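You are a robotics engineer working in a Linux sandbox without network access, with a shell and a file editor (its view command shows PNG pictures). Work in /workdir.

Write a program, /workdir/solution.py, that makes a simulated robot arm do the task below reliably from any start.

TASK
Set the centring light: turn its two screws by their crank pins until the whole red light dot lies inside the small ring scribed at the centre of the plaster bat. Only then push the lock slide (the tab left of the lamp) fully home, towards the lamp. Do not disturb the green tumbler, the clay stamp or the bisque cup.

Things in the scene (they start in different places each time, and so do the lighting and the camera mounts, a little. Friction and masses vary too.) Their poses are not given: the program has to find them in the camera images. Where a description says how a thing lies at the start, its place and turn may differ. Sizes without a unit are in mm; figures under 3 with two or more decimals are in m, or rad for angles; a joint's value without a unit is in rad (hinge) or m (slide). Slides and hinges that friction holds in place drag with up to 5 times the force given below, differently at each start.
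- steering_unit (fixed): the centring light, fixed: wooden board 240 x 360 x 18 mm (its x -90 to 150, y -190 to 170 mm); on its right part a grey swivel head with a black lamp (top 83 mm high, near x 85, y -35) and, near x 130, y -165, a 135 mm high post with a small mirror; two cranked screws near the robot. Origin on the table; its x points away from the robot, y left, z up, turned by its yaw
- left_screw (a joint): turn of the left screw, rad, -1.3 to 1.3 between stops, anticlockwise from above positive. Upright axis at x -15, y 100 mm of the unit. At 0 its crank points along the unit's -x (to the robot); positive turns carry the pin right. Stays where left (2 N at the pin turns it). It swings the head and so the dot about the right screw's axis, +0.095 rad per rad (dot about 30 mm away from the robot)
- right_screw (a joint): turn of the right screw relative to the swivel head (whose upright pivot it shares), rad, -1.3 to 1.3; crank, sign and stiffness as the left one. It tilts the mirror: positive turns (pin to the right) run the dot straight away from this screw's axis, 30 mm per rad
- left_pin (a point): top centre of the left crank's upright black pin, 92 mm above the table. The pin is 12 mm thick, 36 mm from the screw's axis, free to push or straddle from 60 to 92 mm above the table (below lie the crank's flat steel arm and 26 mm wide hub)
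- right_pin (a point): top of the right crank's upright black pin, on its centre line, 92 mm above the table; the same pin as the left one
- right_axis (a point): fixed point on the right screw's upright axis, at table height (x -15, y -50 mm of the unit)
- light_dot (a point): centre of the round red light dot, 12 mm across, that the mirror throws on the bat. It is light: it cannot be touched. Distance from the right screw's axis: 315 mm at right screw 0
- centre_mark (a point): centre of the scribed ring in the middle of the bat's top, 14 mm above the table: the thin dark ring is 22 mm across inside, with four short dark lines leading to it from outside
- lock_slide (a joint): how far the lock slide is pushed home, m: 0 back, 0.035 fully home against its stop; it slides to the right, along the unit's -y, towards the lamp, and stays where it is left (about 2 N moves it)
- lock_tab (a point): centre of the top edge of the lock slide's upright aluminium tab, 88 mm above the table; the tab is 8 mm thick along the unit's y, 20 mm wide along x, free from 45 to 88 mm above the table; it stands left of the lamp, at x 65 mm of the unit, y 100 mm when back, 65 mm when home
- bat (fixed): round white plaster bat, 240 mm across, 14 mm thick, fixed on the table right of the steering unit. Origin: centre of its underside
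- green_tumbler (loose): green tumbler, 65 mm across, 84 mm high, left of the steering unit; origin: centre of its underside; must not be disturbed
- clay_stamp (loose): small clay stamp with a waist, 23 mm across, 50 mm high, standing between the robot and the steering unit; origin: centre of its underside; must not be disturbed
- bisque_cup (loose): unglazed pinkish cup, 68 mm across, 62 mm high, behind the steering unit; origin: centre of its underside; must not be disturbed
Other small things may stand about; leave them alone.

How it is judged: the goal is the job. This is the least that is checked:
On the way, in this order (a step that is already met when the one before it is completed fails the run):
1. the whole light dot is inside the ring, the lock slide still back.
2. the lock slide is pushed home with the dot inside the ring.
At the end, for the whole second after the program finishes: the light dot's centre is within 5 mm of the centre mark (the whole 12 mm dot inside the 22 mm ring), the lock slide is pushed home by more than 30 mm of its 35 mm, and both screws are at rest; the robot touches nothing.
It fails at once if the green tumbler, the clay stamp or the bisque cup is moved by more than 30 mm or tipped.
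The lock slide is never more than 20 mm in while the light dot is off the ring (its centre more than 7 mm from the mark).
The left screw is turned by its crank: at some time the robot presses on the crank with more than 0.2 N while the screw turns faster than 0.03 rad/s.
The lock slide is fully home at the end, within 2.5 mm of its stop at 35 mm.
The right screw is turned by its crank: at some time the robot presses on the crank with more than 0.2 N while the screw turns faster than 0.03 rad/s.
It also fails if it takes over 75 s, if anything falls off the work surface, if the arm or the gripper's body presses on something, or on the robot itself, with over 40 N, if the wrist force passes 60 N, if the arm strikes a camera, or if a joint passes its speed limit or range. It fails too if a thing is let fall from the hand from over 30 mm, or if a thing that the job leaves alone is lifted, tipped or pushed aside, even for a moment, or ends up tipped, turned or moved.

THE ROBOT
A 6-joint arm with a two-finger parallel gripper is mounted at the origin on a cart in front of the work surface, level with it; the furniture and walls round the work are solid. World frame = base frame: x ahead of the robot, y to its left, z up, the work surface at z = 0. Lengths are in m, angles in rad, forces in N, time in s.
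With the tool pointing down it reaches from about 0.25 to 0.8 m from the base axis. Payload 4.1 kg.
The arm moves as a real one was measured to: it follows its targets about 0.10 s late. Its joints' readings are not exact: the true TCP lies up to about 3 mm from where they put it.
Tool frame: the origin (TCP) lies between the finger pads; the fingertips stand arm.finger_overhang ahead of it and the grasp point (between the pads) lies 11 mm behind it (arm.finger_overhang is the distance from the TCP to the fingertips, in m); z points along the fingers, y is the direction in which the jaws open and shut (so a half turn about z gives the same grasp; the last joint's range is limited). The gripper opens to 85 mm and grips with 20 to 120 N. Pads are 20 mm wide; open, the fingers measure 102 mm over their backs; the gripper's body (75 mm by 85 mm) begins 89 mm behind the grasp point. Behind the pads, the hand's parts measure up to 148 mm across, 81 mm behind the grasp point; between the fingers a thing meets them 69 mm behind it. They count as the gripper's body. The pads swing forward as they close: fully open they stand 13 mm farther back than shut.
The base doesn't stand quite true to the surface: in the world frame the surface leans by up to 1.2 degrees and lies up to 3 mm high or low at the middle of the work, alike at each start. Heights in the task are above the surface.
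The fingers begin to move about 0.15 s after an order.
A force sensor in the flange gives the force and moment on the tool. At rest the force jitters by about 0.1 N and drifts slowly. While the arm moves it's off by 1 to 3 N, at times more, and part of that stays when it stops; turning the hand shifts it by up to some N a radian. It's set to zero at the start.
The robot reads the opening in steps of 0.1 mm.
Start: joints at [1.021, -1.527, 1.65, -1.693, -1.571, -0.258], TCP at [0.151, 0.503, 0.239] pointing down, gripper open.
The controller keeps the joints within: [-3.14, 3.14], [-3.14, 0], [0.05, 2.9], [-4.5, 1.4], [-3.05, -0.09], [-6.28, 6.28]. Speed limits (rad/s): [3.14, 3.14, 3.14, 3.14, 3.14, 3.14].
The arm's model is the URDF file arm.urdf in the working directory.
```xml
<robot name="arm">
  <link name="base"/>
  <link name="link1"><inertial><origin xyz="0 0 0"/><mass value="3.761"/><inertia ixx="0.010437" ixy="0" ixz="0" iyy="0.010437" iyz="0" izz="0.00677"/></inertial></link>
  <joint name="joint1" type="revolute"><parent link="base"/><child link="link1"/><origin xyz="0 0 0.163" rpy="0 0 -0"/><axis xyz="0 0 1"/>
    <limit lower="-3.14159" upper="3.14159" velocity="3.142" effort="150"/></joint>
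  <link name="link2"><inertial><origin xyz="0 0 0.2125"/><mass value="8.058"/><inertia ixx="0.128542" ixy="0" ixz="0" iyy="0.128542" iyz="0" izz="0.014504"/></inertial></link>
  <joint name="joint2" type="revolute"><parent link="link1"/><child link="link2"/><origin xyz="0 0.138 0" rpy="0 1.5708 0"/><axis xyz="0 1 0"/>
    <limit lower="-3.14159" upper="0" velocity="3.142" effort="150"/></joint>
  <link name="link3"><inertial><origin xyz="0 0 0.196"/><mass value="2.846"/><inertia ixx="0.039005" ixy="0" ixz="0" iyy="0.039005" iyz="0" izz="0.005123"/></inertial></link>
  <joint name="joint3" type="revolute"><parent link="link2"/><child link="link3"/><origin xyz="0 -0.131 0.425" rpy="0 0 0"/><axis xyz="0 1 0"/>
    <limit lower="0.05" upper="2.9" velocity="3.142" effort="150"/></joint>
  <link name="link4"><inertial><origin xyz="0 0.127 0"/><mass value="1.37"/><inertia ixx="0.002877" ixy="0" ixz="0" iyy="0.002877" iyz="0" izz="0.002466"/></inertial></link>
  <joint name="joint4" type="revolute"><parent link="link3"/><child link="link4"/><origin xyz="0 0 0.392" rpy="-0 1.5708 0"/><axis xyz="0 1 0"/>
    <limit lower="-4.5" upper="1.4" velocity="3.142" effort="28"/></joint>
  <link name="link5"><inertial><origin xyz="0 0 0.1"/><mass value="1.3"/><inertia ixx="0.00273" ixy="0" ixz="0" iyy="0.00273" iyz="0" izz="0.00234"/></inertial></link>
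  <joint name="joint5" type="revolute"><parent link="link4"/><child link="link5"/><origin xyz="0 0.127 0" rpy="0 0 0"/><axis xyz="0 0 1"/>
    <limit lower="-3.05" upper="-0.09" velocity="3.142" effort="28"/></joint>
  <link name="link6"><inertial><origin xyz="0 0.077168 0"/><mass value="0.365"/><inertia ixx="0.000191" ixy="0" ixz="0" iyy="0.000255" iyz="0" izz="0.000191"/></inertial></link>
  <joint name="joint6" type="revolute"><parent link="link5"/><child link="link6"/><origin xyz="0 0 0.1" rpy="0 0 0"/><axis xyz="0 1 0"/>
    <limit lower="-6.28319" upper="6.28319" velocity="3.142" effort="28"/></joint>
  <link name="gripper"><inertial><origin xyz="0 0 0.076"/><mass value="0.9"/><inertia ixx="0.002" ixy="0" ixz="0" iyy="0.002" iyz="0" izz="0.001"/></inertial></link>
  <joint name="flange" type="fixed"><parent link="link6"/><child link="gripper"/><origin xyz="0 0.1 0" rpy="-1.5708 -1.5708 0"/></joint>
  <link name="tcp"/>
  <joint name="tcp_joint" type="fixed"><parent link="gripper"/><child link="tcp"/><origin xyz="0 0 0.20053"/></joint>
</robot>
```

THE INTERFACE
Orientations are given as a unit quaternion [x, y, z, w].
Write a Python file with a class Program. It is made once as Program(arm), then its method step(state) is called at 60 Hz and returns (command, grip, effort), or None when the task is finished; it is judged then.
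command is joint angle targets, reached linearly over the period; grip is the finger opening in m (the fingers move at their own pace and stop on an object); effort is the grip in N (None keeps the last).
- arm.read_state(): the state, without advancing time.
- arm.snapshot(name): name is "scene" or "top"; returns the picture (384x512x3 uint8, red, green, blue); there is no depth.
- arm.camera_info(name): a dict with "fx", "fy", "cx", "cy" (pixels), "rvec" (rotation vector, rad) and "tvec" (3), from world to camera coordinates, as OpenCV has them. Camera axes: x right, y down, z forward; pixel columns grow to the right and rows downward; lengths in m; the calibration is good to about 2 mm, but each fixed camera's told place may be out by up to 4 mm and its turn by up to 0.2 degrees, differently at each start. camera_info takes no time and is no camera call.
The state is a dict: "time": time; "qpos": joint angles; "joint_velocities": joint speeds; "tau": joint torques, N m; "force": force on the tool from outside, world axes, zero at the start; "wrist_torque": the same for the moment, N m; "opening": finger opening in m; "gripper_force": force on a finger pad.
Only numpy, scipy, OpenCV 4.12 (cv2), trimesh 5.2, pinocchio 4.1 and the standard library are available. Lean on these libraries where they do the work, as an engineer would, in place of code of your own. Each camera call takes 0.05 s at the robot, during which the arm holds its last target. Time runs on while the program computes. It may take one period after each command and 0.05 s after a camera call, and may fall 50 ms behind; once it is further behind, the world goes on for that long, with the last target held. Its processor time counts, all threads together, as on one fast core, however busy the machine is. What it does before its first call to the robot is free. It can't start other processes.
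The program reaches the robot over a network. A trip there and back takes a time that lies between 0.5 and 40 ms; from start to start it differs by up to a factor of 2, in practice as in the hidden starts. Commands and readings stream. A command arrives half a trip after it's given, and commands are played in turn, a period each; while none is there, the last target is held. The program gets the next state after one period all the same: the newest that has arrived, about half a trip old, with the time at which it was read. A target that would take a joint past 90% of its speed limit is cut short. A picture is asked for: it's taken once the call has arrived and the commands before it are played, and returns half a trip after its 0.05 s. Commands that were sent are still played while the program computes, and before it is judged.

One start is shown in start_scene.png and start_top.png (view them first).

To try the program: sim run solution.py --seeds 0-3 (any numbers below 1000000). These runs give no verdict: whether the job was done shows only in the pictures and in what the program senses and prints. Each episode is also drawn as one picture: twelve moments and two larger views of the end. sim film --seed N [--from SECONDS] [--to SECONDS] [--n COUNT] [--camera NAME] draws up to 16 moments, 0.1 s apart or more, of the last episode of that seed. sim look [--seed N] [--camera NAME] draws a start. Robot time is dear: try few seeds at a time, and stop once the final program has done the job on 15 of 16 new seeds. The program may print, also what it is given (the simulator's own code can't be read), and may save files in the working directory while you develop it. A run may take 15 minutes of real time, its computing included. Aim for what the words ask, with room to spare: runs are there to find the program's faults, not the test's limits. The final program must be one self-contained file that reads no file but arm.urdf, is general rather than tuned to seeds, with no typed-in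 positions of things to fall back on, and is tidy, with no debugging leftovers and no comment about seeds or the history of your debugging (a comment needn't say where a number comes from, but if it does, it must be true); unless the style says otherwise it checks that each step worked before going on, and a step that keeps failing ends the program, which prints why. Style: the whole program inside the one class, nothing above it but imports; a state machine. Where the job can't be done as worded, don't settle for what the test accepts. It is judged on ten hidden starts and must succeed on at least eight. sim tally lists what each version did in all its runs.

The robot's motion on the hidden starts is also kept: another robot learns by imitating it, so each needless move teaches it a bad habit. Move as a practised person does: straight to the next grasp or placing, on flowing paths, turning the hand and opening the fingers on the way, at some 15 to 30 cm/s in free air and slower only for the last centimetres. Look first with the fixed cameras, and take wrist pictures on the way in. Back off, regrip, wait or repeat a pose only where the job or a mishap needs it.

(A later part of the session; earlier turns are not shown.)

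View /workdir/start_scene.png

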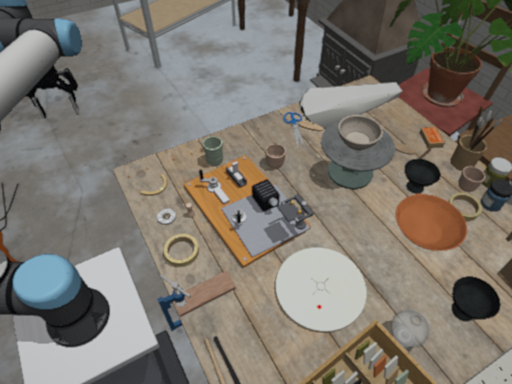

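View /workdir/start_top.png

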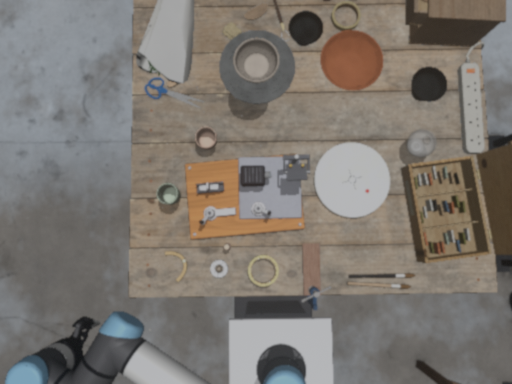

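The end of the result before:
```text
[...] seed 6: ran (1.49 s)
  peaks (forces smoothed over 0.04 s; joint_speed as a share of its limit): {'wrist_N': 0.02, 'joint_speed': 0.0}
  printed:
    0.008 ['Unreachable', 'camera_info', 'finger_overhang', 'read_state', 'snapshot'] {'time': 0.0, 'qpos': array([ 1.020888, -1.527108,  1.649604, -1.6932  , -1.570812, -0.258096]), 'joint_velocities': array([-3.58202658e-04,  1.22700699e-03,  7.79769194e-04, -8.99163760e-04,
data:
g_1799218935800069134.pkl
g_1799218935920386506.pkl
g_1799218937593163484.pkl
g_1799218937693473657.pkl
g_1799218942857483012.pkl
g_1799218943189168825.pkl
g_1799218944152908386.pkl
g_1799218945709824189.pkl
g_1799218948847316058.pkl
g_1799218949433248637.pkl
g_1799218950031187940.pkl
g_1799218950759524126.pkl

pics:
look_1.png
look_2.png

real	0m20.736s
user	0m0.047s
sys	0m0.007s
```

```bash
cd /workdir; cat > /tmp/m.py <<'E'
import pickle,glob,cv2,numpy as np
D=[pickle.load(open(f,'rb')) for f in sorted(glob.glob('data/g_*.pkl'))]
for n in('top','scene'):
    ims=[d[n][0][...,::-1] for d in D]
    cv2.imwrite(f'/tmp/{n}.png',np.vstack([np.hstack(ims[i*4:i*4+4]) for i in range(3)]))
for d in D:
    for n in('top','scene'):
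        c=d[n][1];R=cv2.Rodrigues(c['rvec'])[0];print(n,(-R.T@c['tvec']).round(3),end=' ')
    print(np.std(d['top'][0].astype(float)-d['top2']))
E
python3 /tmp/m.py
```

View /tmp/top.png

View /tmp/scene.png

```text
top [0.402 0.104 1.469] scene [ 0.197 -0.56   0.981] 0.7008807478738123
top [0.386 0.098 1.496] scene [ 0.177 -0.579  0.987] 0.6908234595058975
top [0.402 0.097 1.491] scene [ 0.186 -0.568  0.991] 0.6928775999834428
top [0.4   0.116 1.472] scene [ 0.181 -0.578  0.976] 0.6850571714316844
top [0.377 0.104 1.496] scene [ 0.187 -0.551  0.978] 0.715571330205343
top [0.404 0.103 1.467] scene [ 0.193 -0.557  1.001] 0.7065491361538532
top [0.386 0.084 1.496] scene [ 0.199 -0.551  1.002] 0.7352479125400664
top [0.404 0.114 1.465] scene [ 0.168 -0.573  0.975] 0.7594302816634342
top [0.376 0.111 1.486] scene [ 0.165 -0.559  0.998] 0.6967720992826505
top [0.374 0.098 1.492] scene [ 0.179 -0.546  0.978] 0.7011346453838131
top [0.39  0.101 1.499] scene [ 0.168 -0.558  0.976] 0.6652727557217594
top [0.379 0.102 1.466] scene [ 0.169 -0.554  0.999] 0.7016782294634235
```

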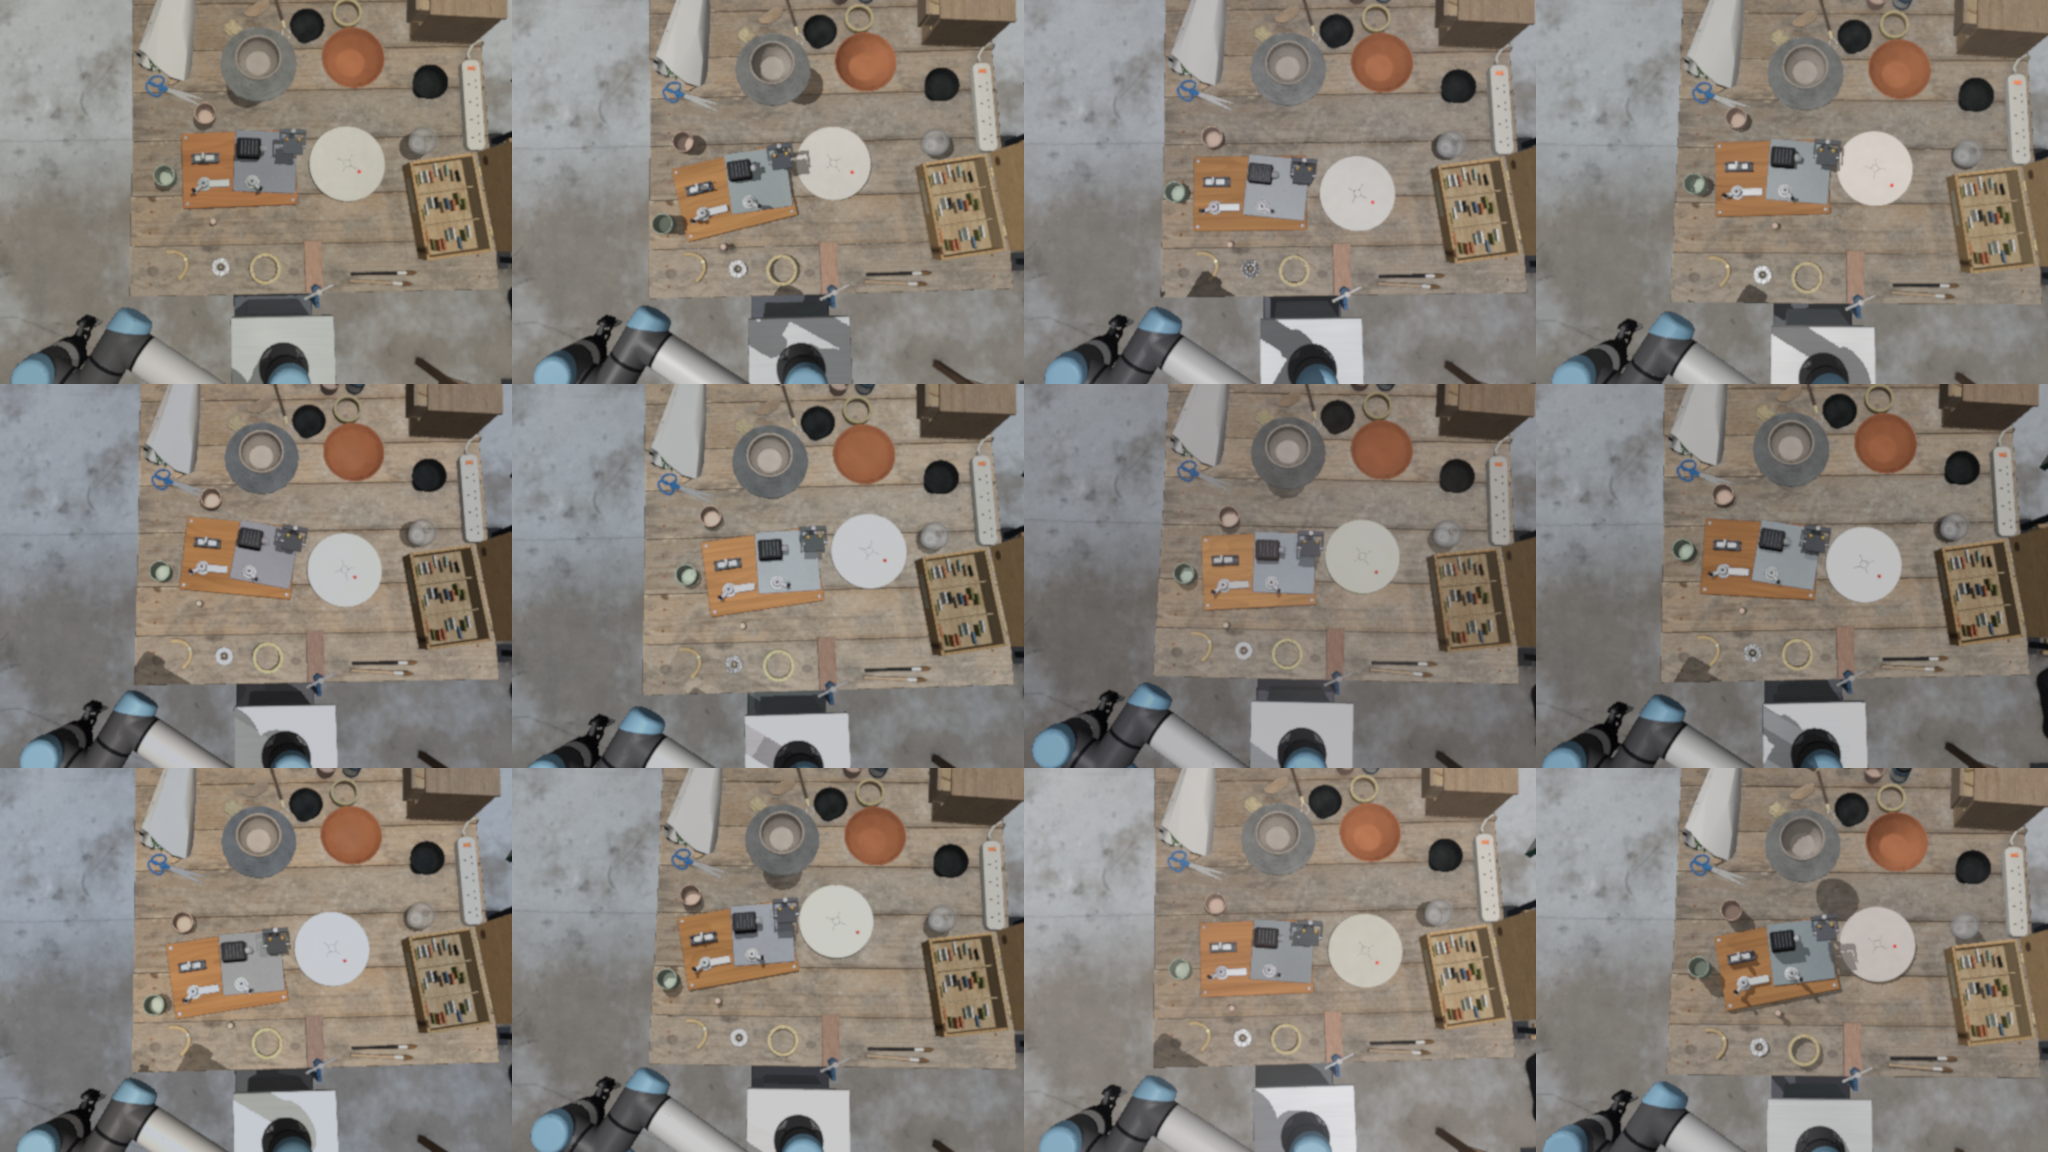

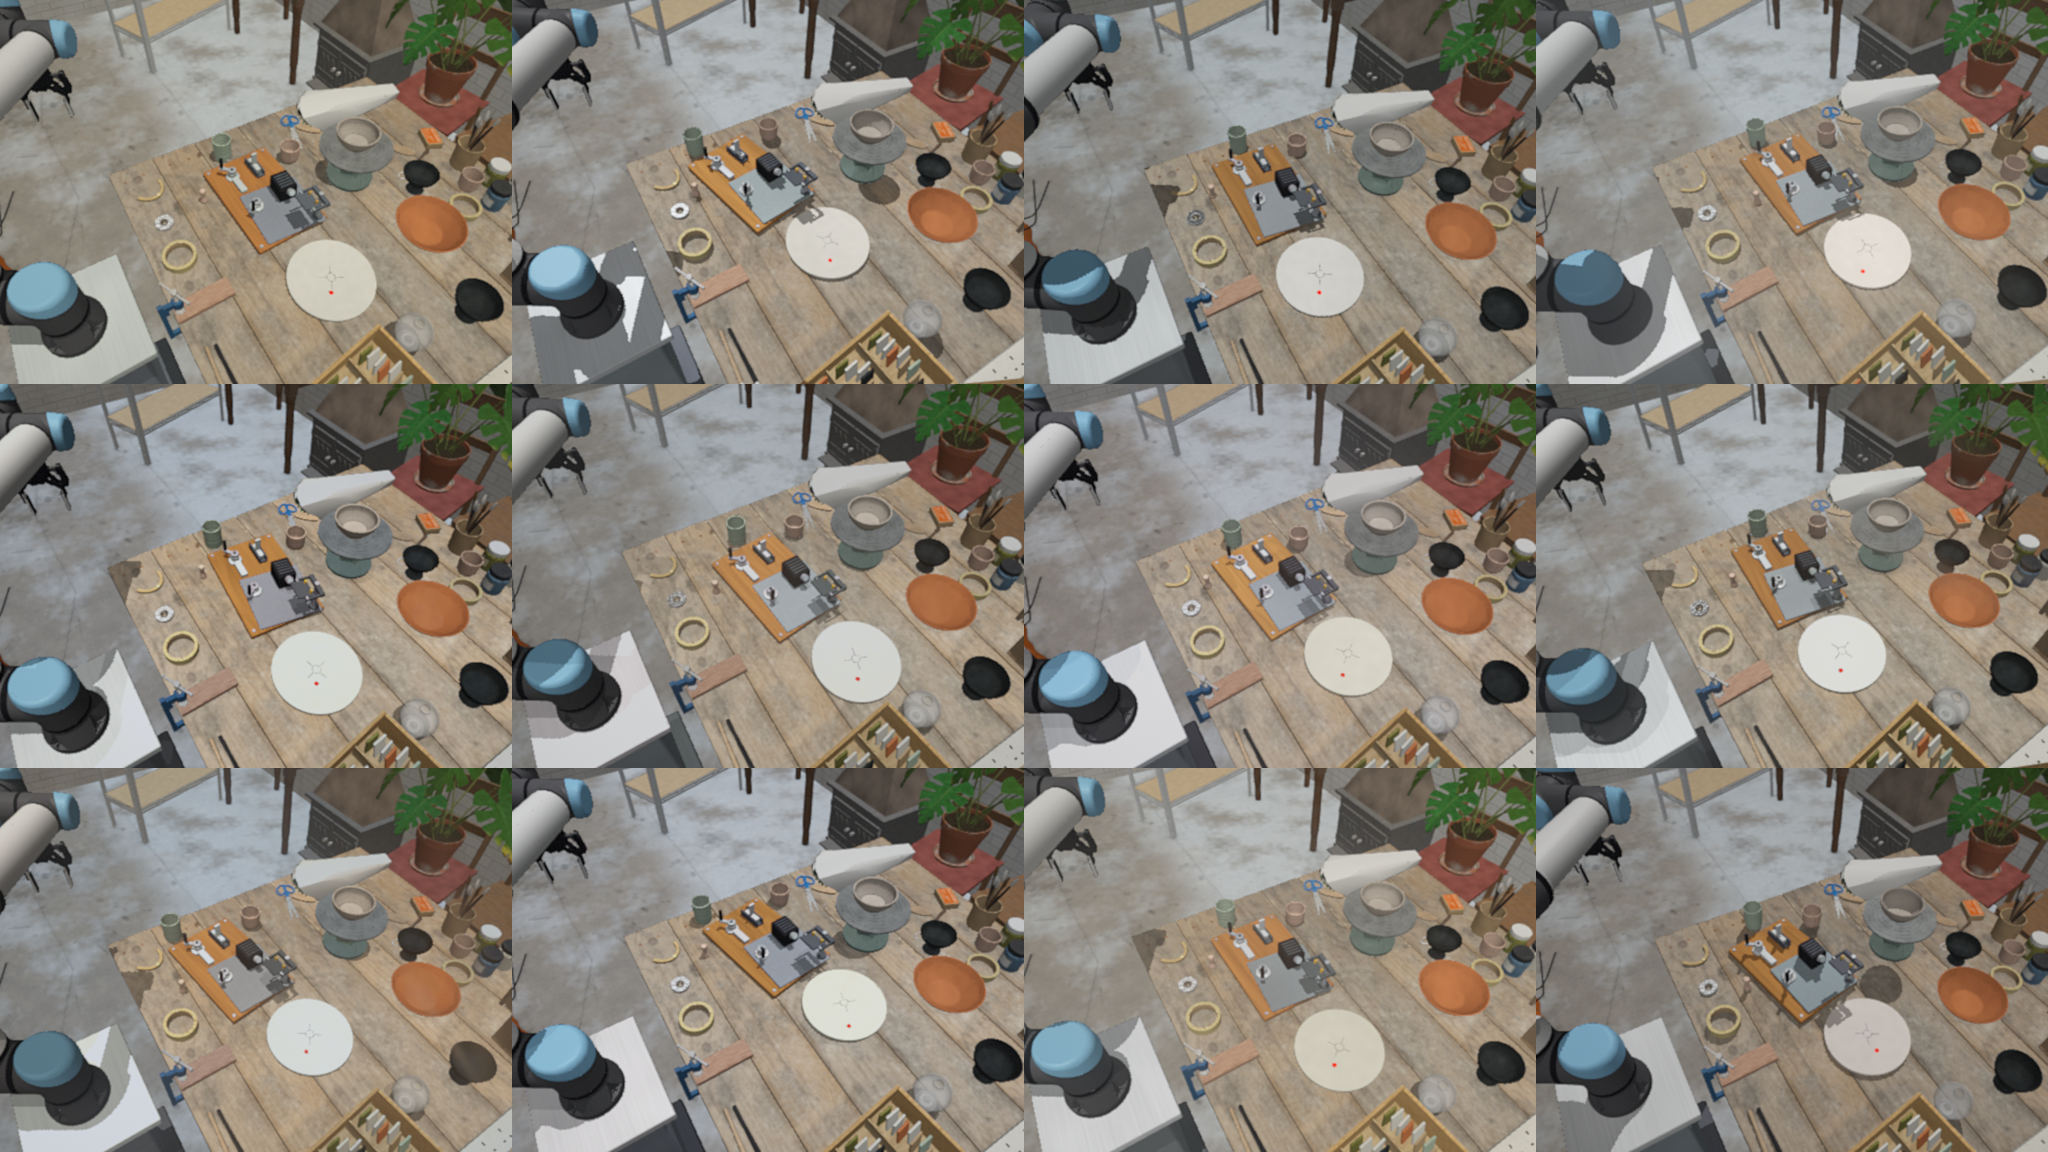

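```bash
cd /workdir; cat > /tmp/m.py <<'E'
import pickle,glob,cv2,numpy as np
D=[pickle.load(open(f,'rb')) for f in sorted(glob.glob('data/g_*.pkl'))]
def proj(c,P):
    R=cv2.Rodrigues(c['rvec'])[0];p=P@R.T+c['tvec']
    return p[...,:2]/p[...,2:]*[c['fx'],c['fy']]+[c['cx'],c['cy']]
out=[]
for i in (1,6,10,11):
  row=[]
  for n in('top','scene'):
    im,c=D[i][n]
    X,Y=np.meshgrid(np.arange(.8,.3,-.002),np.arange(.5,-.4,-.002),indexing='ij')
    uv=proj(c,np.dstack([X,Y,X*0+.018])).astype(np.float32)
    r=cv2.remap(im,uv,None,cv2.INTER_LINEAR)
    f=r.astype(np.float32)
    o=(f[...,0]-f[...,2])/(f[...,0]+f[...,2]+1)
    row+=[r[...,::-1],cv2.applyColorMap(np.clip(o*400,0,255).astype(np.uint8),cv2.COLORMAP_JET)]
  out.append(np.hstack(row))
cv2.imwrite('/tmp/a.png',np.vstack(out))
import pinocchio as pin
m=pin.buildModelFromUrdf('arm.urdf');d=m.createData();pin.framesForwardKinematics(m,d,D[0]['st']['qpos']);print(d.oMf[m.getFrameId('tcp')])
E
python3 /tmp/m.py
```

View /tmp/a.png

```text
  R =
    0.287673     0.957729 -5.17107e-05
    0.957729    -0.287673 -9.81865e-05
-0.000108912 -2.12791e-05           -1
  p = 0.151026 0.502794 0.239148
```

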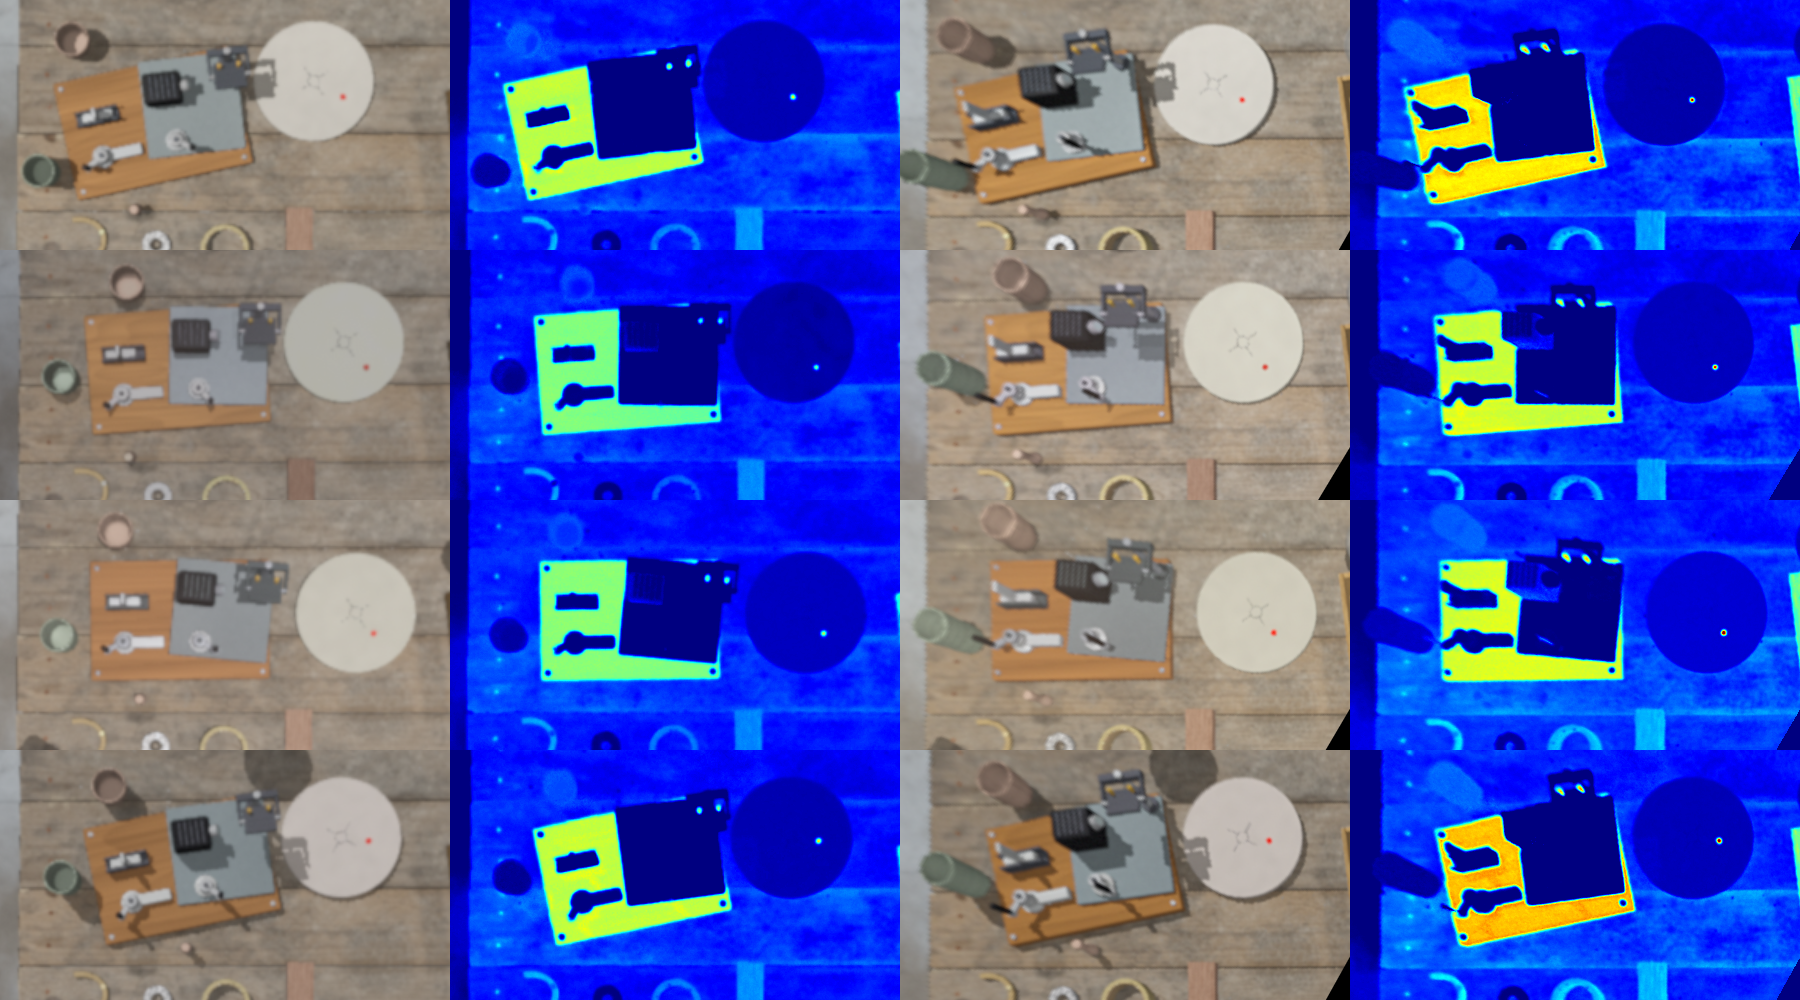

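```bash
cd /workdir; cat > solution.py <<'E'
import cv2
import numpy as np
import pinocchio as pin
from scipy.ndimage import gaussian_filter1d
from scipy.optimize import least_squares


class Program:
    """Sets the centring light by its two cranks, then pushes the lock slide home.

    Seen from the right screw's axis, the left screw sets the dot's bearing and the right screw
    its distance, so each is turned once. The jaws hold a pin loosely and turn with its crank:
    the pin can slide along the pads, and a small error in the axis's place builds up no force.

    States: survey -> (reach_pin -> close -> turn -> check -> release) for each crank
            -> reach_tab -> push -> leave -> confirm.
    A mishap leads through withdraw to a new survey; one that keeps coming back, to give_up.
    A hand pose is (x, y, fingertip height, direction of the jaws), the tool pointing down.
    """

    PERIOD = 1 / 60
    CAMERAS = ("top", "scene")

    # The steering unit, in its own frame, and the bat.
    BOARD_X, BOARD_Y, BOARD_TOP = (-0.090, 0.150), (-0.190, 0.170), 0.018
    AXES = {"left": (-0.015, 0.100), "right": (-0.015, -0.050)}
    CRANK, SCREW_STOP = 0.036, 1.3
    PIN_FOOT, PIN_TOP, PIN_THICKNESS = 0.060, 0.092, 0.012
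    SWING_PER_RAD, RUN_PER_RAD, THROW = 0.095, 0.030, 0.315
    TAB_X, TAB_BACK, TAB_HOME, TAB_THICKNESS = 0.065, 0.100, 0.065, 0.008
    BAT_RADIUS, BAT_TOP, RING_RADIUS = 0.120, 0.014, 0.012

    # The hand's heights, openings and speeds.
    WORK_HEIGHT, TRAVEL_HEIGHT = 0.073, 0.122
    OPEN, CAGE, EFFORT = 0.038, 0.0135, 60.0
    FINGER_THICKNESS, TAB_GAP = 0.0085, 0.012
    FREE_SPEED, LIFT_SPEED, SPIN_SPEED = 0.27, 0.14, 1.8
    TURN_SPEED, TURN_ACCEL, CREEP_TURN = 1.5, 4.0, 0.45
    PUSH_SPEED, CREEP_PUSH = 0.06, 0.012

    # Limits for the checks.
    SCREW_TOLERANCE, DOT_TOLERANCE, SEEN_ERROR = 0.04, 0.003, 0.010
    BUMP_FORCE, JAM_FORCE, STOP_FORCE = 15.0, 30.0, 16.0
    MAX_TRIMS, MAX_MISHAPS = 4, 2

    def __init__(self, arm):
        self.arm = arm
        self.model = pin.buildModelFromUrdf("arm.urdf")
        self.data = self.model.createData()
        self.tcp = self.model.getFrameId("tcp")
        self.state = self.survey
        self.cranks = ["left", "right"]
        self.mishaps = 0
        self.q = None
        self.grip = self.OPEN

    def step(self, state):
        self.now = state
        if self.q is None:
            self.q = np.array(state["qpos"])
            self.pose = self.home = self.hand_pose(self.q)
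            self.enter(self.survey)
        self.ticks += 1
        self.state()
        if self.state is None:
            return None
        self.solve_joints()
        return self.q.copy(), self.grip, self.EFFORT

    def enter(self, state):
        self.state, self.ticks = state, 0
        self.rest_force = np.array(self.now["force"])

    # ------------------------------------------------------------------ states

    def survey(self):
        """Find the unit, its cranks, the ring and the dot with both fixed cameras."""
        problem = self.look_at_work()
        if problem:
            return self.mishap(problem)
        self.start_next_job()

    def reach_pin(self):
        if self.force_change()[2] > self.BUMP_FORCE:
            return self.mishap(f"the fingers came down on the {self.cranks[0]} crank")
        arrived = self.follow_path()
        if self.path_time_left() < 0.1:
            self.grip = self.CAGE
        if arrived:
            self.enter(self.close)

    def close(self):
        if self.now["opening"] < self.CAGE + 0.002:
            self.trims, self.speed, self.glanced = 0, 0.0, False
            self.goal = self.angle + self.turn_wanted(self.dot_offset)
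            self.goal += np.sign(self.goal - self.angle) * (self.CAGE - self.PIN_THICKNESS) / 2 / self.CRANK
            self.enter(self.turn)
        elif self.elapsed() > 1.5:
            self.mishap(f"the jaws did not close round the {self.cranks[0]} pin")

    def turn(self):
        """Carry the pin round its axis; one glance at the dot near the end corrects the goal."""
        if np.linalg.norm(self.force_change()) > self.JAM_FORCE:
            return self.mishap(f"the {self.cranks[0]} crank jams")
        left = abs(self.goal - self.angle)
        if not self.glanced and left < 0.17:
            self.glanced = True
            if not self.aim_by_dot(0.45):
                return
            left = abs(self.goal - self.angle)
        limit = min(self.TURN_SPEED, np.sqrt(2 * self.TURN_ACCEL * left))
        if not self.glanced:
            limit = min(limit, np.sqrt(self.CREEP_TURN ** 2 + 2 * self.TURN_ACCEL * max(left - 0.22, 0)))
        elif self.speed <= self.CREEP_TURN + 0.1:
            limit = min(limit, self.CREEP_TURN)
        self.speed = min(limit, self.speed + self.TURN_ACCEL * self.PERIOD)
        self.angle += np.sign(self.goal - self.angle) * min(left, self.speed * self.PERIOD)
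        self.pose = self.pin_pose(self.angle)
        if left <= self.speed * self.PERIOD:
            self.enter(self.check)

    def check(self):
        """Once the arm is still, see whether the dot lies where this screw should put it."""
        if self.elapsed() < 0.2 or not self.aim_by_dot(0.45):
            return
        if abs(self.turn_wanted(self.dot_offset)) < self.SCREW_TOLERANCE:
            self.grip = self.OPEN
            self.enter(self.release)
        elif self.trims < self.MAX_TRIMS:
            self.trims, self.speed = self.trims + 1, 0.0
            self.enter(self.turn)
        else:
            self.mishap(f"the {self.cranks[0]} screw does not settle at its setting")

    def release(self):
        if self.now["opening"] > self.CAGE + 0.003:
            self.cranks.pop(0)
            self.start_next_job()
        elif self.elapsed() > 1.5:
            self.give_up("the jaws do not open")

    def reach_tab(self):
        if self.force_change()[2] > self.BUMP_FORCE:
            return self.mishap("the fingers came down on the lock slide")
        if self.pose[2] > self.PIN_TOP + 0.020:
            self.grip = 0.0
        if not self.follow_path():
            return
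        if not self.see_dot():
            return self.mishap("the dot cannot be seen before locking")
        if np.linalg.norm(self.dot_offset) > self.DOT_TOLERANCE:
            return self.mishap("the dot has left the ring's centre before locking")
        self.speed = 0.0
        self.enter(self.push)

    def push(self):
        """Push the tab with the back of the shut fingers until the slide meets its stop."""
        ahead = self.rotation(self.unit[2]) @ (0, -1)
        home = self.tab_pose(self.TAB_HOME)[:2]
        past_home = (self.pose[:2] - home) @ ahead
        if -self.force_change()[:2] @ ahead > self.STOP_FORCE:
            reached = (self.hand_pose(self.now["qpos"])[:2] - home) @ ahead
            if reached < -self.SEEN_ERROR:
                return self.mishap("the lock slide sticks short of its stop")
            self.plan([(np.r_[-0.010 * ahead, 0, 0], 0.0, 0.30),
                       ([0, 0, self.TRAVEL_HEIGHT - self.pose[2], 0], 0.15, 0.55)])
            return self.enter(self.leave)
        if past_home > 1.5 * self.SEEN_ERROR:
            return self.mishap("the lock slide's stop was not felt")
        limit = np.interp(past_home, (-0.012, -0.003), (self.PUSH_SPEED, self.CREEP_PUSH))
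        self.speed = min(limit, self.speed + 0.3 * self.PERIOD)
        self.pose = self.pose + np.r_[ahead * self.speed * self.PERIOD, 0, 0]

    def leave(self):
        if self.follow_path():
            self.enter(self.confirm)

    def confirm(self):
        if not self.see_dot():
            return self.give_up("the lock is home, but the dot cannot be seen")
        off = np.linalg.norm(self.dot_offset)
        if off > self.DOT_TOLERANCE:
            return self.give_up(f"the lock is home, but the dot is {off * 1000:.1f} mm off the mark")
        print(f"Done: the dot is {off * 1000:.1f} mm from the mark and the lock slide is home.")
        self.state = None

    def withdraw(self):
        """Get out of the cameras' way, then look again or stop."""
        if self.follow_path():
            if self.mishaps > self.MAX_MISHAPS:
                return self.give_up(self.trouble)
            self.enter(self.survey)

    # ------------------------------------------------------------- transitions

    def start_next_job(self):
        if self.cranks:
            self.angle = self.crank_angles[self.cranks[0]]
            self.grip = self.OPEN
            self.plan_hop(self.pin_pose(self.angle))
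            self.enter(self.reach_pin)
        else:
            self.plan_hop(self.tab_pose(self.TAB_BACK + self.TAB_GAP))
            self.enter(self.reach_tab)

    def mishap(self, why):
        print(f"Mishap: {why}.")
        self.mishaps, self.trouble = self.mishaps + 1, why
        self.cranks = self.cranks or ["left", "right"]
        if self.grip > 0:
            self.grip = self.OPEN
        self.pose = self.hand_pose(self.now["qpos"])
        way = self.home - self.pose
        self.plan([(way * (0, 0, 1, 0), 0.3, self.duration(way[2], self.FREE_SPEED)),
                   (way * (1, 1, 0, 1), 0.8, self.travel_time(way))])
        self.enter(self.withdraw)

    def give_up(self, why):
        print(f"Stopped: {why}.")
        self.state = None

    # ---------------------------------------------------------- the mechanism

    @staticmethod
    def rotation(angle):
        return np.array([[np.cos(angle), -np.sin(angle)], [np.sin(angle), np.cos(angle)]])

    def to_world(self, unit, points):
        return np.asarray(points) @ self.rotation(unit[2]).T + unit[:2]

    def pin_place(self, unit, crank, angle):
        """Where a pin stands when its crank is at this angle to the unit's -x."""
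        arm = -self.CRANK * np.stack([np.cos(angle), np.sin(angle)], axis=-1)
        return self.to_world(unit, arm + self.AXES[crank])

    def pin_pose(self, angle):
        place = self.pin_place(self.unit, self.cranks[0], angle)
        return np.r_[place, self.WORK_HEIGHT, self.nearest_jaw(self.unit[2] + angle + np.pi / 2)]

    def tab_pose(self, tab_y):
        """The pose in which the shut fingers touch the left face of a tab standing at tab_y."""
        y = tab_y + self.TAB_THICKNESS / 2 + self.FINGER_THICKNESS
        place = self.to_world(self.unit, (self.TAB_X, y))
        return np.r_[place, self.WORK_HEIGHT, self.nearest_jaw(self.unit[2] + np.pi / 2)]

    def nearest_jaw(self, direction):
        return direction + np.pi * np.round((self.pose[3] - direction) / np.pi)

    def turn_wanted(self, dot_offset):
        """The turn of the present screw that takes its share of the dot's offset away."""
        mark = self.mark - self.to_world(self.unit, self.AXES["right"])
        dot = mark + dot_offset
        if self.cranks[0] == "left":
            return np.angle(complex(*mark) / complex(*dot)) / self.SWING_PER_RAD
        return (np.linalg.norm(mark) - np.linalg.norm(dot)) / self.RUN_PER_RAD

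    def aim_by_dot(self, plausible):
        """Set the turn's goal from a picture of the dot; False after a mishap."""
        if not self.see_dot():
            self.mishap("the dot cannot be seen")
            return False
        wanted = self.turn_wanted(self.dot_offset)
        if abs(wanted) > plausible:
            self.mishap(f"the dot does not follow the {self.cranks[0]} crank")
            return False
        hand = self.hand_pose(self.arm.read_state()["qpos"])
        self.goal = self.angle + (hand[3] - self.pose[3]) + wanted
        return True

    # ------------------------------------------------------------------ motion

    def elapsed(self):
        return self.ticks * self.PERIOD

    def force_change(self):
        return self.now["force"] - self.rest_force

    def hand_pose(self, q):
        pin.framesForwardKinematics(self.model, self.data, np.asarray(q))
        frame = self.data.oMf[self.tcp]
        x, y, z = frame.translation
        jaw = np.arctan2(frame.rotation[1, 1], frame.rotation[0, 1])
        if hasattr(self, "pose"):
            jaw = self.nearest_jaw(jaw)
        return np.array([x, y, z - self.arm.finger_overhang, jaw])

    def solve_joints(self):
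        x, y, z, jaw = self.pose
        c, s = np.cos(jaw), np.sin(jaw)
        target = pin.SE3(np.array([[-s, c, 0], [c, s, 0], [0, 0, -1.0]]),
                         np.array([x, y, z + self.arm.finger_overhang]))
        for _ in range(3):
            pin.framesForwardKinematics(self.model, self.data, self.q)
            error = pin.log6(self.data.oMf[self.tcp].actInv(target)).vector
            jacobian = pin.computeFrameJacobian(self.model, self.data, self.q, self.tcp)
            self.q = self.q + np.linalg.solve(jacobian, error)

    @staticmethod
    def ease(u):
        """Progress of a stroke: smooth ramps over its first and last thirds, steady between."""
        u = np.clip(u, 0, 1)
        near = min(u, 1 - u)
        done = 0.75 * (near - np.sin(3 * np.pi * near) / (3 * np.pi)) if near < 1 / 3 else 1.5 * near - 0.25
        return done if u <= 0.5 else 1 - done

    @staticmethod
    def duration(distance, top_speed):
        return max(1.5 * abs(distance) / top_speed, 0.4)

    def travel_time(self, way):
        return max(self.duration(np.linalg.norm(way[:2]), self.FREE_SPEED),
                   self.duration(way[3], self.SPIN_SPEED))

    def plan(self, strokes):
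        """A path is a sum of strokes (change of pose, start, duration), which overlap in time."""
        self.path_start = self.pose.copy()
        self.strokes = [(np.asarray(change, float), start, span) for change, start, span in strokes]

    def plan_hop(self, target):
        """One arc: up to travel height (or sloping down to it), across, and down on the target."""
        way = target - self.pose
        rise = self.TRAVEL_HEIGHT - self.pose[2]
        drop = target[2] - self.TRAVEL_HEIGHT
        across = self.travel_time(way)
        lift = self.duration(rise, self.LIFT_SPEED) if rise > 0 else across
        start = 0.45 * lift if rise > 0 else 0.0
        self.plan([((0, 0, rise, 0), 0.0, lift),
                   (way * (1, 1, 0, 1), start, across),
                   ((0, 0, drop, 0), start + across - 0.3, 1.25 * self.duration(drop, self.LIFT_SPEED))])

    def path_time_left(self):
        return max(start + span for _, start, span in self.strokes) - self.elapsed()

    def follow_path(self):
        """Advance along the planned path; True at its end."""
        self.pose = self.path_start + sum(change * self.ease((self.elapsed() - start) / span)
                                          for change, start, span in self.strokes)
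        return self.path_time_left() <= 0

    # ------------------------------------------------------------------ vision

    def sample(self, camera, image, places, height):
        """The image's values at a 2-D array of places (x, y) at the given height(s)."""
        info = self.cameras[camera]
        turn = cv2.Rodrigues(np.asarray(info["rvec"], float))[0]
        seen = places @ turn[:, :2].T + np.multiply.outer(height, turn[:, 2]) + info["tvec"]
        pixels = seen[..., :2] / seen[..., 2:] * (info["fx"], info["fy"]) + (info["cx"], info["cy"])
        return cv2.remap(image, pixels.astype(np.float32), None, cv2.INTER_LINEAR)

    @staticmethod
    def grid(centre, half, step):
        offsets = np.arange(-round(half / step), round(half / step) + 1) * step
        return np.stack(np.meshgrid(offsets, offsets, indexing="ij"), axis=-1) + centre

    def picture(self, camera):
        return self.arm.snapshot(camera).astype(np.float32)

    def look_at_work(self):
        """Locate everything; returns what went wrong, or None."""
        images = {camera: self.picture(camera) for camera in self.CAMERAS}
        self.cameras = {camera: self.arm.camera_info(camera) for camera in self.CAMERAS}
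        orange = {camera: (image[..., 0] - image[..., 2]) / (image[..., 0] + image[..., 2] + 1)
                  for camera, image in images.items()}
        rough = self.find_board(orange["top"])
        if rough is None:
            return "the steering unit's board is not in view"
        units = {camera: self.fit_board(camera, orange[camera], rough) for camera in self.CAMERAS}
        if np.linalg.norm(units["top"][:2] - units["scene"][:2]) > 0.025:
            return "the cameras disagree on where the board lies"
        # The slanting scene view suffers more from the surface's uncertain height.
        self.unit = 0.6 * units["top"] + 0.4 * units["scene"]

        self.crank_angles = {crank: self.find_crank(crank, images, units) for crank in self.AXES}
        if None in self.crank_angles.values():
            return "a crank pin is not in view"

        bat = self.find_bat(images["top"])
        self.marks = {camera: self.find_ring(camera, images[camera], bat) for camera in self.CAMERAS}
        if any(mark is None for mark in self.marks.values()):
            return "the ring is not in view"
        self.mark = 0.6 * self.marks["top"] + 0.4 * self.marks["scene"]
        self.dot_offset = self.find_dot("scene", images["scene"])
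        if self.dot_offset is None:
            return "the dot is not on the bat"
        return None

    def find_board(self, orange):
        """Rough pose of the unit: the orange patch that spans a rectangle of the board's size."""
        step = 0.003
        places = self.grid((0.55, 0.0), 0.55, step)
        plan = self.sample("top", orange, places, self.BOARD_TOP)
        size = np.array([np.ptp(self.BOARD_X), np.ptp(self.BOARD_Y)])
        best, best_misfit = None, 0.03
        for level in (0.26, 0.30, 0.34, 0.38):
            contours, _ = cv2.findContours((plan > level).astype(np.uint8), cv2.RETR_EXTERNAL,
                                           cv2.CHAIN_APPROX_SIMPLE)
            for contour in contours:
                if len(contour) < 8:
                    continue
                corners = cv2.boxPoints(cv2.minAreaRect(contour))[:, ::-1] * step + places[0, 0]
                short, long = sorted(np.diff(corners[:3], axis=0), key=np.linalg.norm)
                misfit = np.abs(np.linalg.norm([short, long], axis=1) - size).max()
                if misfit < best_misfit:
                    yaw = np.arctan(short[1] / short[0])
                    middle = self.rotation(yaw) @ (np.mean(self.BOARD_X), np.mean(self.BOARD_Y))
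                    best, best_misfit = np.r_[corners.mean(axis=0) - middle, yaw], misfit
        return best

    def fit_board(self, camera, orange, unit):
        """Refine the unit's pose on the stretches of the board's outline that the head leaves free."""
        (near, far), (right, left) = self.BOARD_X, self.BOARD_Y
        stretches = [((near, right + 0.01), (near, left - 0.01), (-1, 0), 40),
                     ((near + 0.01, left), (far - 0.01, left), (0, 1), 30),
                     ((far, 0.07), (far, left - 0.01), (1, 0), 20),
                     ((near + 0.006, right), (near + 0.03, right), (0, -1), 10)]
        points = np.vstack([np.linspace(a, b, n) for a, b, _, n in stretches])
        normals = np.vstack([np.tile(normal, (n, 1)) for _, _, normal, n in stretches])
        info = self.cameras[camera]
        eye = -cv2.Rodrigues(np.asarray(info["rvec"], float))[0].T @ info["tvec"]
        across = np.arange(-0.018, 0.0181, 0.0005)
        for _ in range(2):
            edge, outward = self.to_world(unit, points), normals @ self.rotation(unit[2]).T
            # A side that faces the camera is orange too, so the outline runs along its foot.
            facing = np.sum((eye[:2] - edge) * outward, axis=1) > 0
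            heights = np.where(facing, 0.0, self.BOARD_TOP)[:, None]
            profiles = self.sample(camera, orange, edge[:, None] + across[:, None] * outward[:, None], heights)
            slope = gaussian_filter1d(profiles, 4, axis=1, order=1)
            found = edge + across[slope.argmin(axis=1), None] * outward
            unit = least_squares(lambda u: np.sum((self.to_world(u, points) - found) * outward, axis=1),
                                 unit, loss="cauchy", f_scale=0.001).x
        return unit

    def find_crank(self, crank, images, units):
        """The crank angle at which both cameras see black along the pin."""
        angles = np.arange(-1.45, 1.45, 0.01)
        heights = np.linspace(self.PIN_FOOT + 0.008, self.PIN_TOP - 0.002, 6)
        shade = 0
        for camera, image in images.items():
            places = np.repeat(self.pin_place(units[camera], crank, angles)[:, None], len(heights), axis=1)
            brightness = self.sample(camera, image, places, heights).max(axis=2).mean(axis=1)
            shade = shade + brightness / np.median(brightness) / len(images)
        shade = gaussian_filter1d(shade, 4)
        return angles[shade.argmin()] if shade.min() < 0.7 else None

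    def find_bat(self, image):
        """Rough centre of the bat: the white disc within the light's throw, right of the unit."""
        step = 0.003
        axis = np.array(self.AXES["right"])
        places = self.grid(self.to_world(self.unit, axis - (0, self.THROW)), 0.3, step)
        white = self.sample("top", image, places, self.BAT_TOP).min(axis=2)
        radius = np.linalg.norm(self.grid((0, 0), self.BAT_RADIUS + 0.015, step), axis=2)
        match = cv2.matchTemplate(white, (radius < self.BAT_RADIUS).astype(np.float32), cv2.TM_CCOEFF_NORMED)
        return places[tuple(np.add(np.unravel_index(match.argmax(), match.shape), len(radius) // 2))]

    def find_ring(self, camera, image, bat):
        """Centre of the thin dark ring near the bat's middle, as this camera sees it."""
        step = 0.0005
        places = self.grid(bat, 0.036, step)
        red = self.sample(camera, np.ascontiguousarray(image[..., 0]), places, self.BAT_TOP)
        dark = cv2.morphologyEx(red, cv2.MORPH_BLACKHAT, np.ones((21, 21), np.uint8))
        radius = np.linalg.norm(self.grid((0, 0), 0.018, step), axis=2)
        ring = np.exp(-0.5 * ((radius - self.RING_RADIUS) / 0.002) ** 2).astype(np.float32)
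        match = cv2.matchTemplate(dark, ring, cv2.TM_CCOEFF_NORMED)
        if match.max() < 0.4:
            return None
        peak = np.maximum(match - 0.8 * match.max(), 0)
        rim = len(radius) // 2
        return np.average(places[rim:-rim, rim:-rim].reshape(-1, 2), axis=0, weights=peak.ravel())

    def find_dot(self, camera, image):
        """The dot's offset from the mark. Both are taken from one camera, so its error cancels."""
        offsets = self.grid((0, 0), self.BAT_RADIUS, 0.0015)
        redness = self.sample(camera, image[..., 0] - image[..., 1], offsets + self.marks[camera], self.BAT_TOP)
        on_bat = np.linalg.norm(offsets, axis=2) < self.BAT_RADIUS - 0.004
        redness = (redness - np.median(redness[on_bat])) * on_bat
        if redness.max() < 40:
            return None
        peak = offsets[np.unravel_index(redness.argmax(), redness.shape)]
        weights = np.maximum(redness - 0.2 * redness.max(), 0) * (np.linalg.norm(offsets - peak, axis=2) < 0.015)
        return np.average(offsets.reshape(-1, 2), axis=0, weights=weights.ravel())

    def see_dot(self):
        """Update the dot's offset from the first camera that shows it; False if none does."""
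        for camera in ("scene", "top"):
            offset = self.find_dot(camera, self.picture(camera))
            if offset is not None:
                self.dot_offset = offset
                return True
        return False
E
cat > off.py <<'E'
import pickle,glob,cv2,numpy as np,time,sys
from solution import Program
np.set_printoptions(precision=1,suppress=True,linewidth=200)
D=[pickle.load(open(f,'rb')) for f in sorted(glob.glob('data/g_*.pkl'))]
class A:
    finger_overhang=.008
    def __init__(s,d):s.d=d
    def snapshot(s,n):return s.d[n][0]
    def camera_info(s,n):return s.d[n][1]
class P(Program):
    def fit_board(s,c,o,u):
        r=super().fit_board(c,o,u); s.__dict__.setdefault('U',{})[c]=r; s.rough=u; return r
tiles=[]
for d in D:
    p=P(A(d));t=time.process_time();r=p.look_at_work();t=time.process_time()-t
    if r: print(r);continue
    I={c:d[c][0].astype(np.float32) for c in p.CAMERAS}
    ang=[[p.find_crank(k,{c:I[c]},p.U) for c in p.CAMERAS] for k in p.AXES]
    dt=p.find_dot('top',I['top'])
    p.cranks=['left'];wl=p.turn_wanted(p.dot_offset);p.cranks=['right'];wr=p.turn_wanted(p.dot_offset)
    v=p.mark+p.dot_offset-p.to_world(p.unit,p.AXES['right'])
    thR=(np.linalg.norm(v)-.315)/.03
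    print('%.2fs'%t,p.unit*1e3,'dU',(p.U['top']-p.U['scene'])*1e3,'dM',(p.marks['top']-p.marks['scene'])*1e3,'ddot',(dt-p.dot_offset)*1e3,np.array(ang,float).ravel()*100,'want %.2f %.2f'%(wl,wr),'resR %.2f'%(p.crank_angles['right']-.095*p.crank_angles['left']-thR),'phi %.3f'%(np.arctan2(v[1],v[0])-p.unit[2]-.095*p.crank_angles['left']))
    row=[]
    for c in p.CAMERAS:
        for k in p.AXES:
            g=p.grid(p.pin_place(p.U[c],k,p.crank_angles[k]),.04,.0005)[::-1,::-1]
            im=p.sample(c,d[c][0],g,.092).copy();cv2.circle(im,(80,80),12,(0,255,0),1);row.append(im)
        g=p.grid(p.marks[c],.04,.0005)[::-1,::-1]
        im=p.sample(c,d[c][0],g,.014).copy();cv2.circle(im,(80,80),2,(0,255,0),1);row.append(im)
    tiles.append(np.hstack(row)[...,::-1])
h=len(tiles)//2
cv2.imwrite('/tmp/a.png',np.hstack([np.vstack(tiles[:h][:6]),np.vstack(tiles[h:2*h][:6])]))
E
python3 off.py
```

View /tmp/a.png

```text
0.05s [583.2 135.6  25.7] dU [-5.8  9.  -3.1] dM [-4.3  3.5] ddot [-0.9  0.2] [-84. -59.  63.  61.] want 1.02 -1.09 resR -0.02 phi -1.438
0.04s [522.4 196.9 217.8] dU [ 2.3  2.1 -3.3] dM [ 5.3 -3.6] ddot [-0.4 -0.4] [-98. -69.  83.  70.] want 1.61 -1.48 resR 0.01 phi -1.442
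0.04s [517.4 189.6   3.1] dU [-1.5  5.6 -3. ] dM [ 0.3 -2.8] ddot [-0.4 -0.9] [-115. -103.  102.   89.] want 1.09 -1.47 resR 0.05 phi -1.442
0.04s [583.5 168.7  35. ] dU [ 2.2  1.7 -0.6] dM [ 3.2 -2. ] ddot [0.2 0.1] [-110.  -98.   59.   50.] want 2.09 -1.45 resR -0.03 phi -1.445
0.04s [ 593.1  147.7 -109.6] dU [-1.7  5.3 -7.3] dM [-3.   0.1] ddot [-1. -0.] [-89. -70.  62.  55.] want 0.79 -1.08 resR -0.01 phi -1.447
0.04s [561.5  97.2 124.4] dU [-3.   4.1 -8.9] dM [-4.2 -0.5] ddot [0.  0.3] [-87. -59.  98.  91.] want 1.37 -1.32 resR -0.06 phi -1.443
0.04s [534.6 152.7  78.5] dU [-2.6  0.8 -3.5] dM [-0.9 -4. ] ddot [-0.4 -0.5] [-87. -73.  59.  52.] want 1.94 -1.09 resR -0.04 phi -1.439
0.04s [571.1 174.7 -72.2] dU [ 1.7 -5.3  2.8] dM [4.6 0.4] ddot [-0.2 -1. ] [-102. -104.   58.   67.] want 1.31 -1.51 resR -0.05 phi -1.440
0.04s [496.9 173.  135.1] dU [-7.3  5.4 -3.6] dM [-5.1 -2.2] ddot [-1.2  0.5] [-74. -47.  67.  49.] want 1.61 -0.88 resR -0.05 phi -1.441
0.04s [577.2 201.9 194.5] dU [ 4.   0.3 -5.4] dM [ 6.1 -2.6] ddot [-1.2 -0.9] [-102.  -75.   86.   81.] want 1.83 -1.79 resR -0.05 phi -1.446
0.04s [533.  148.9  16. ] dU [-3.5  1.8 -1.1] dM [-1.5 -1.9] ddot [-1.1 -0.2] [-108.  -96.   96.   89.] want 1.45 -1.02 resR -0.00 phi -1.437
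0.04s [533.4 138.  206.6] dU [-3.4  5.5 -4.5] dM [-1.5  0.3] ddot [ 0.  -1.4] [-75. -66.  67.  54.] want 0.79 -1.63 resR -0.00 phi -1.430
```

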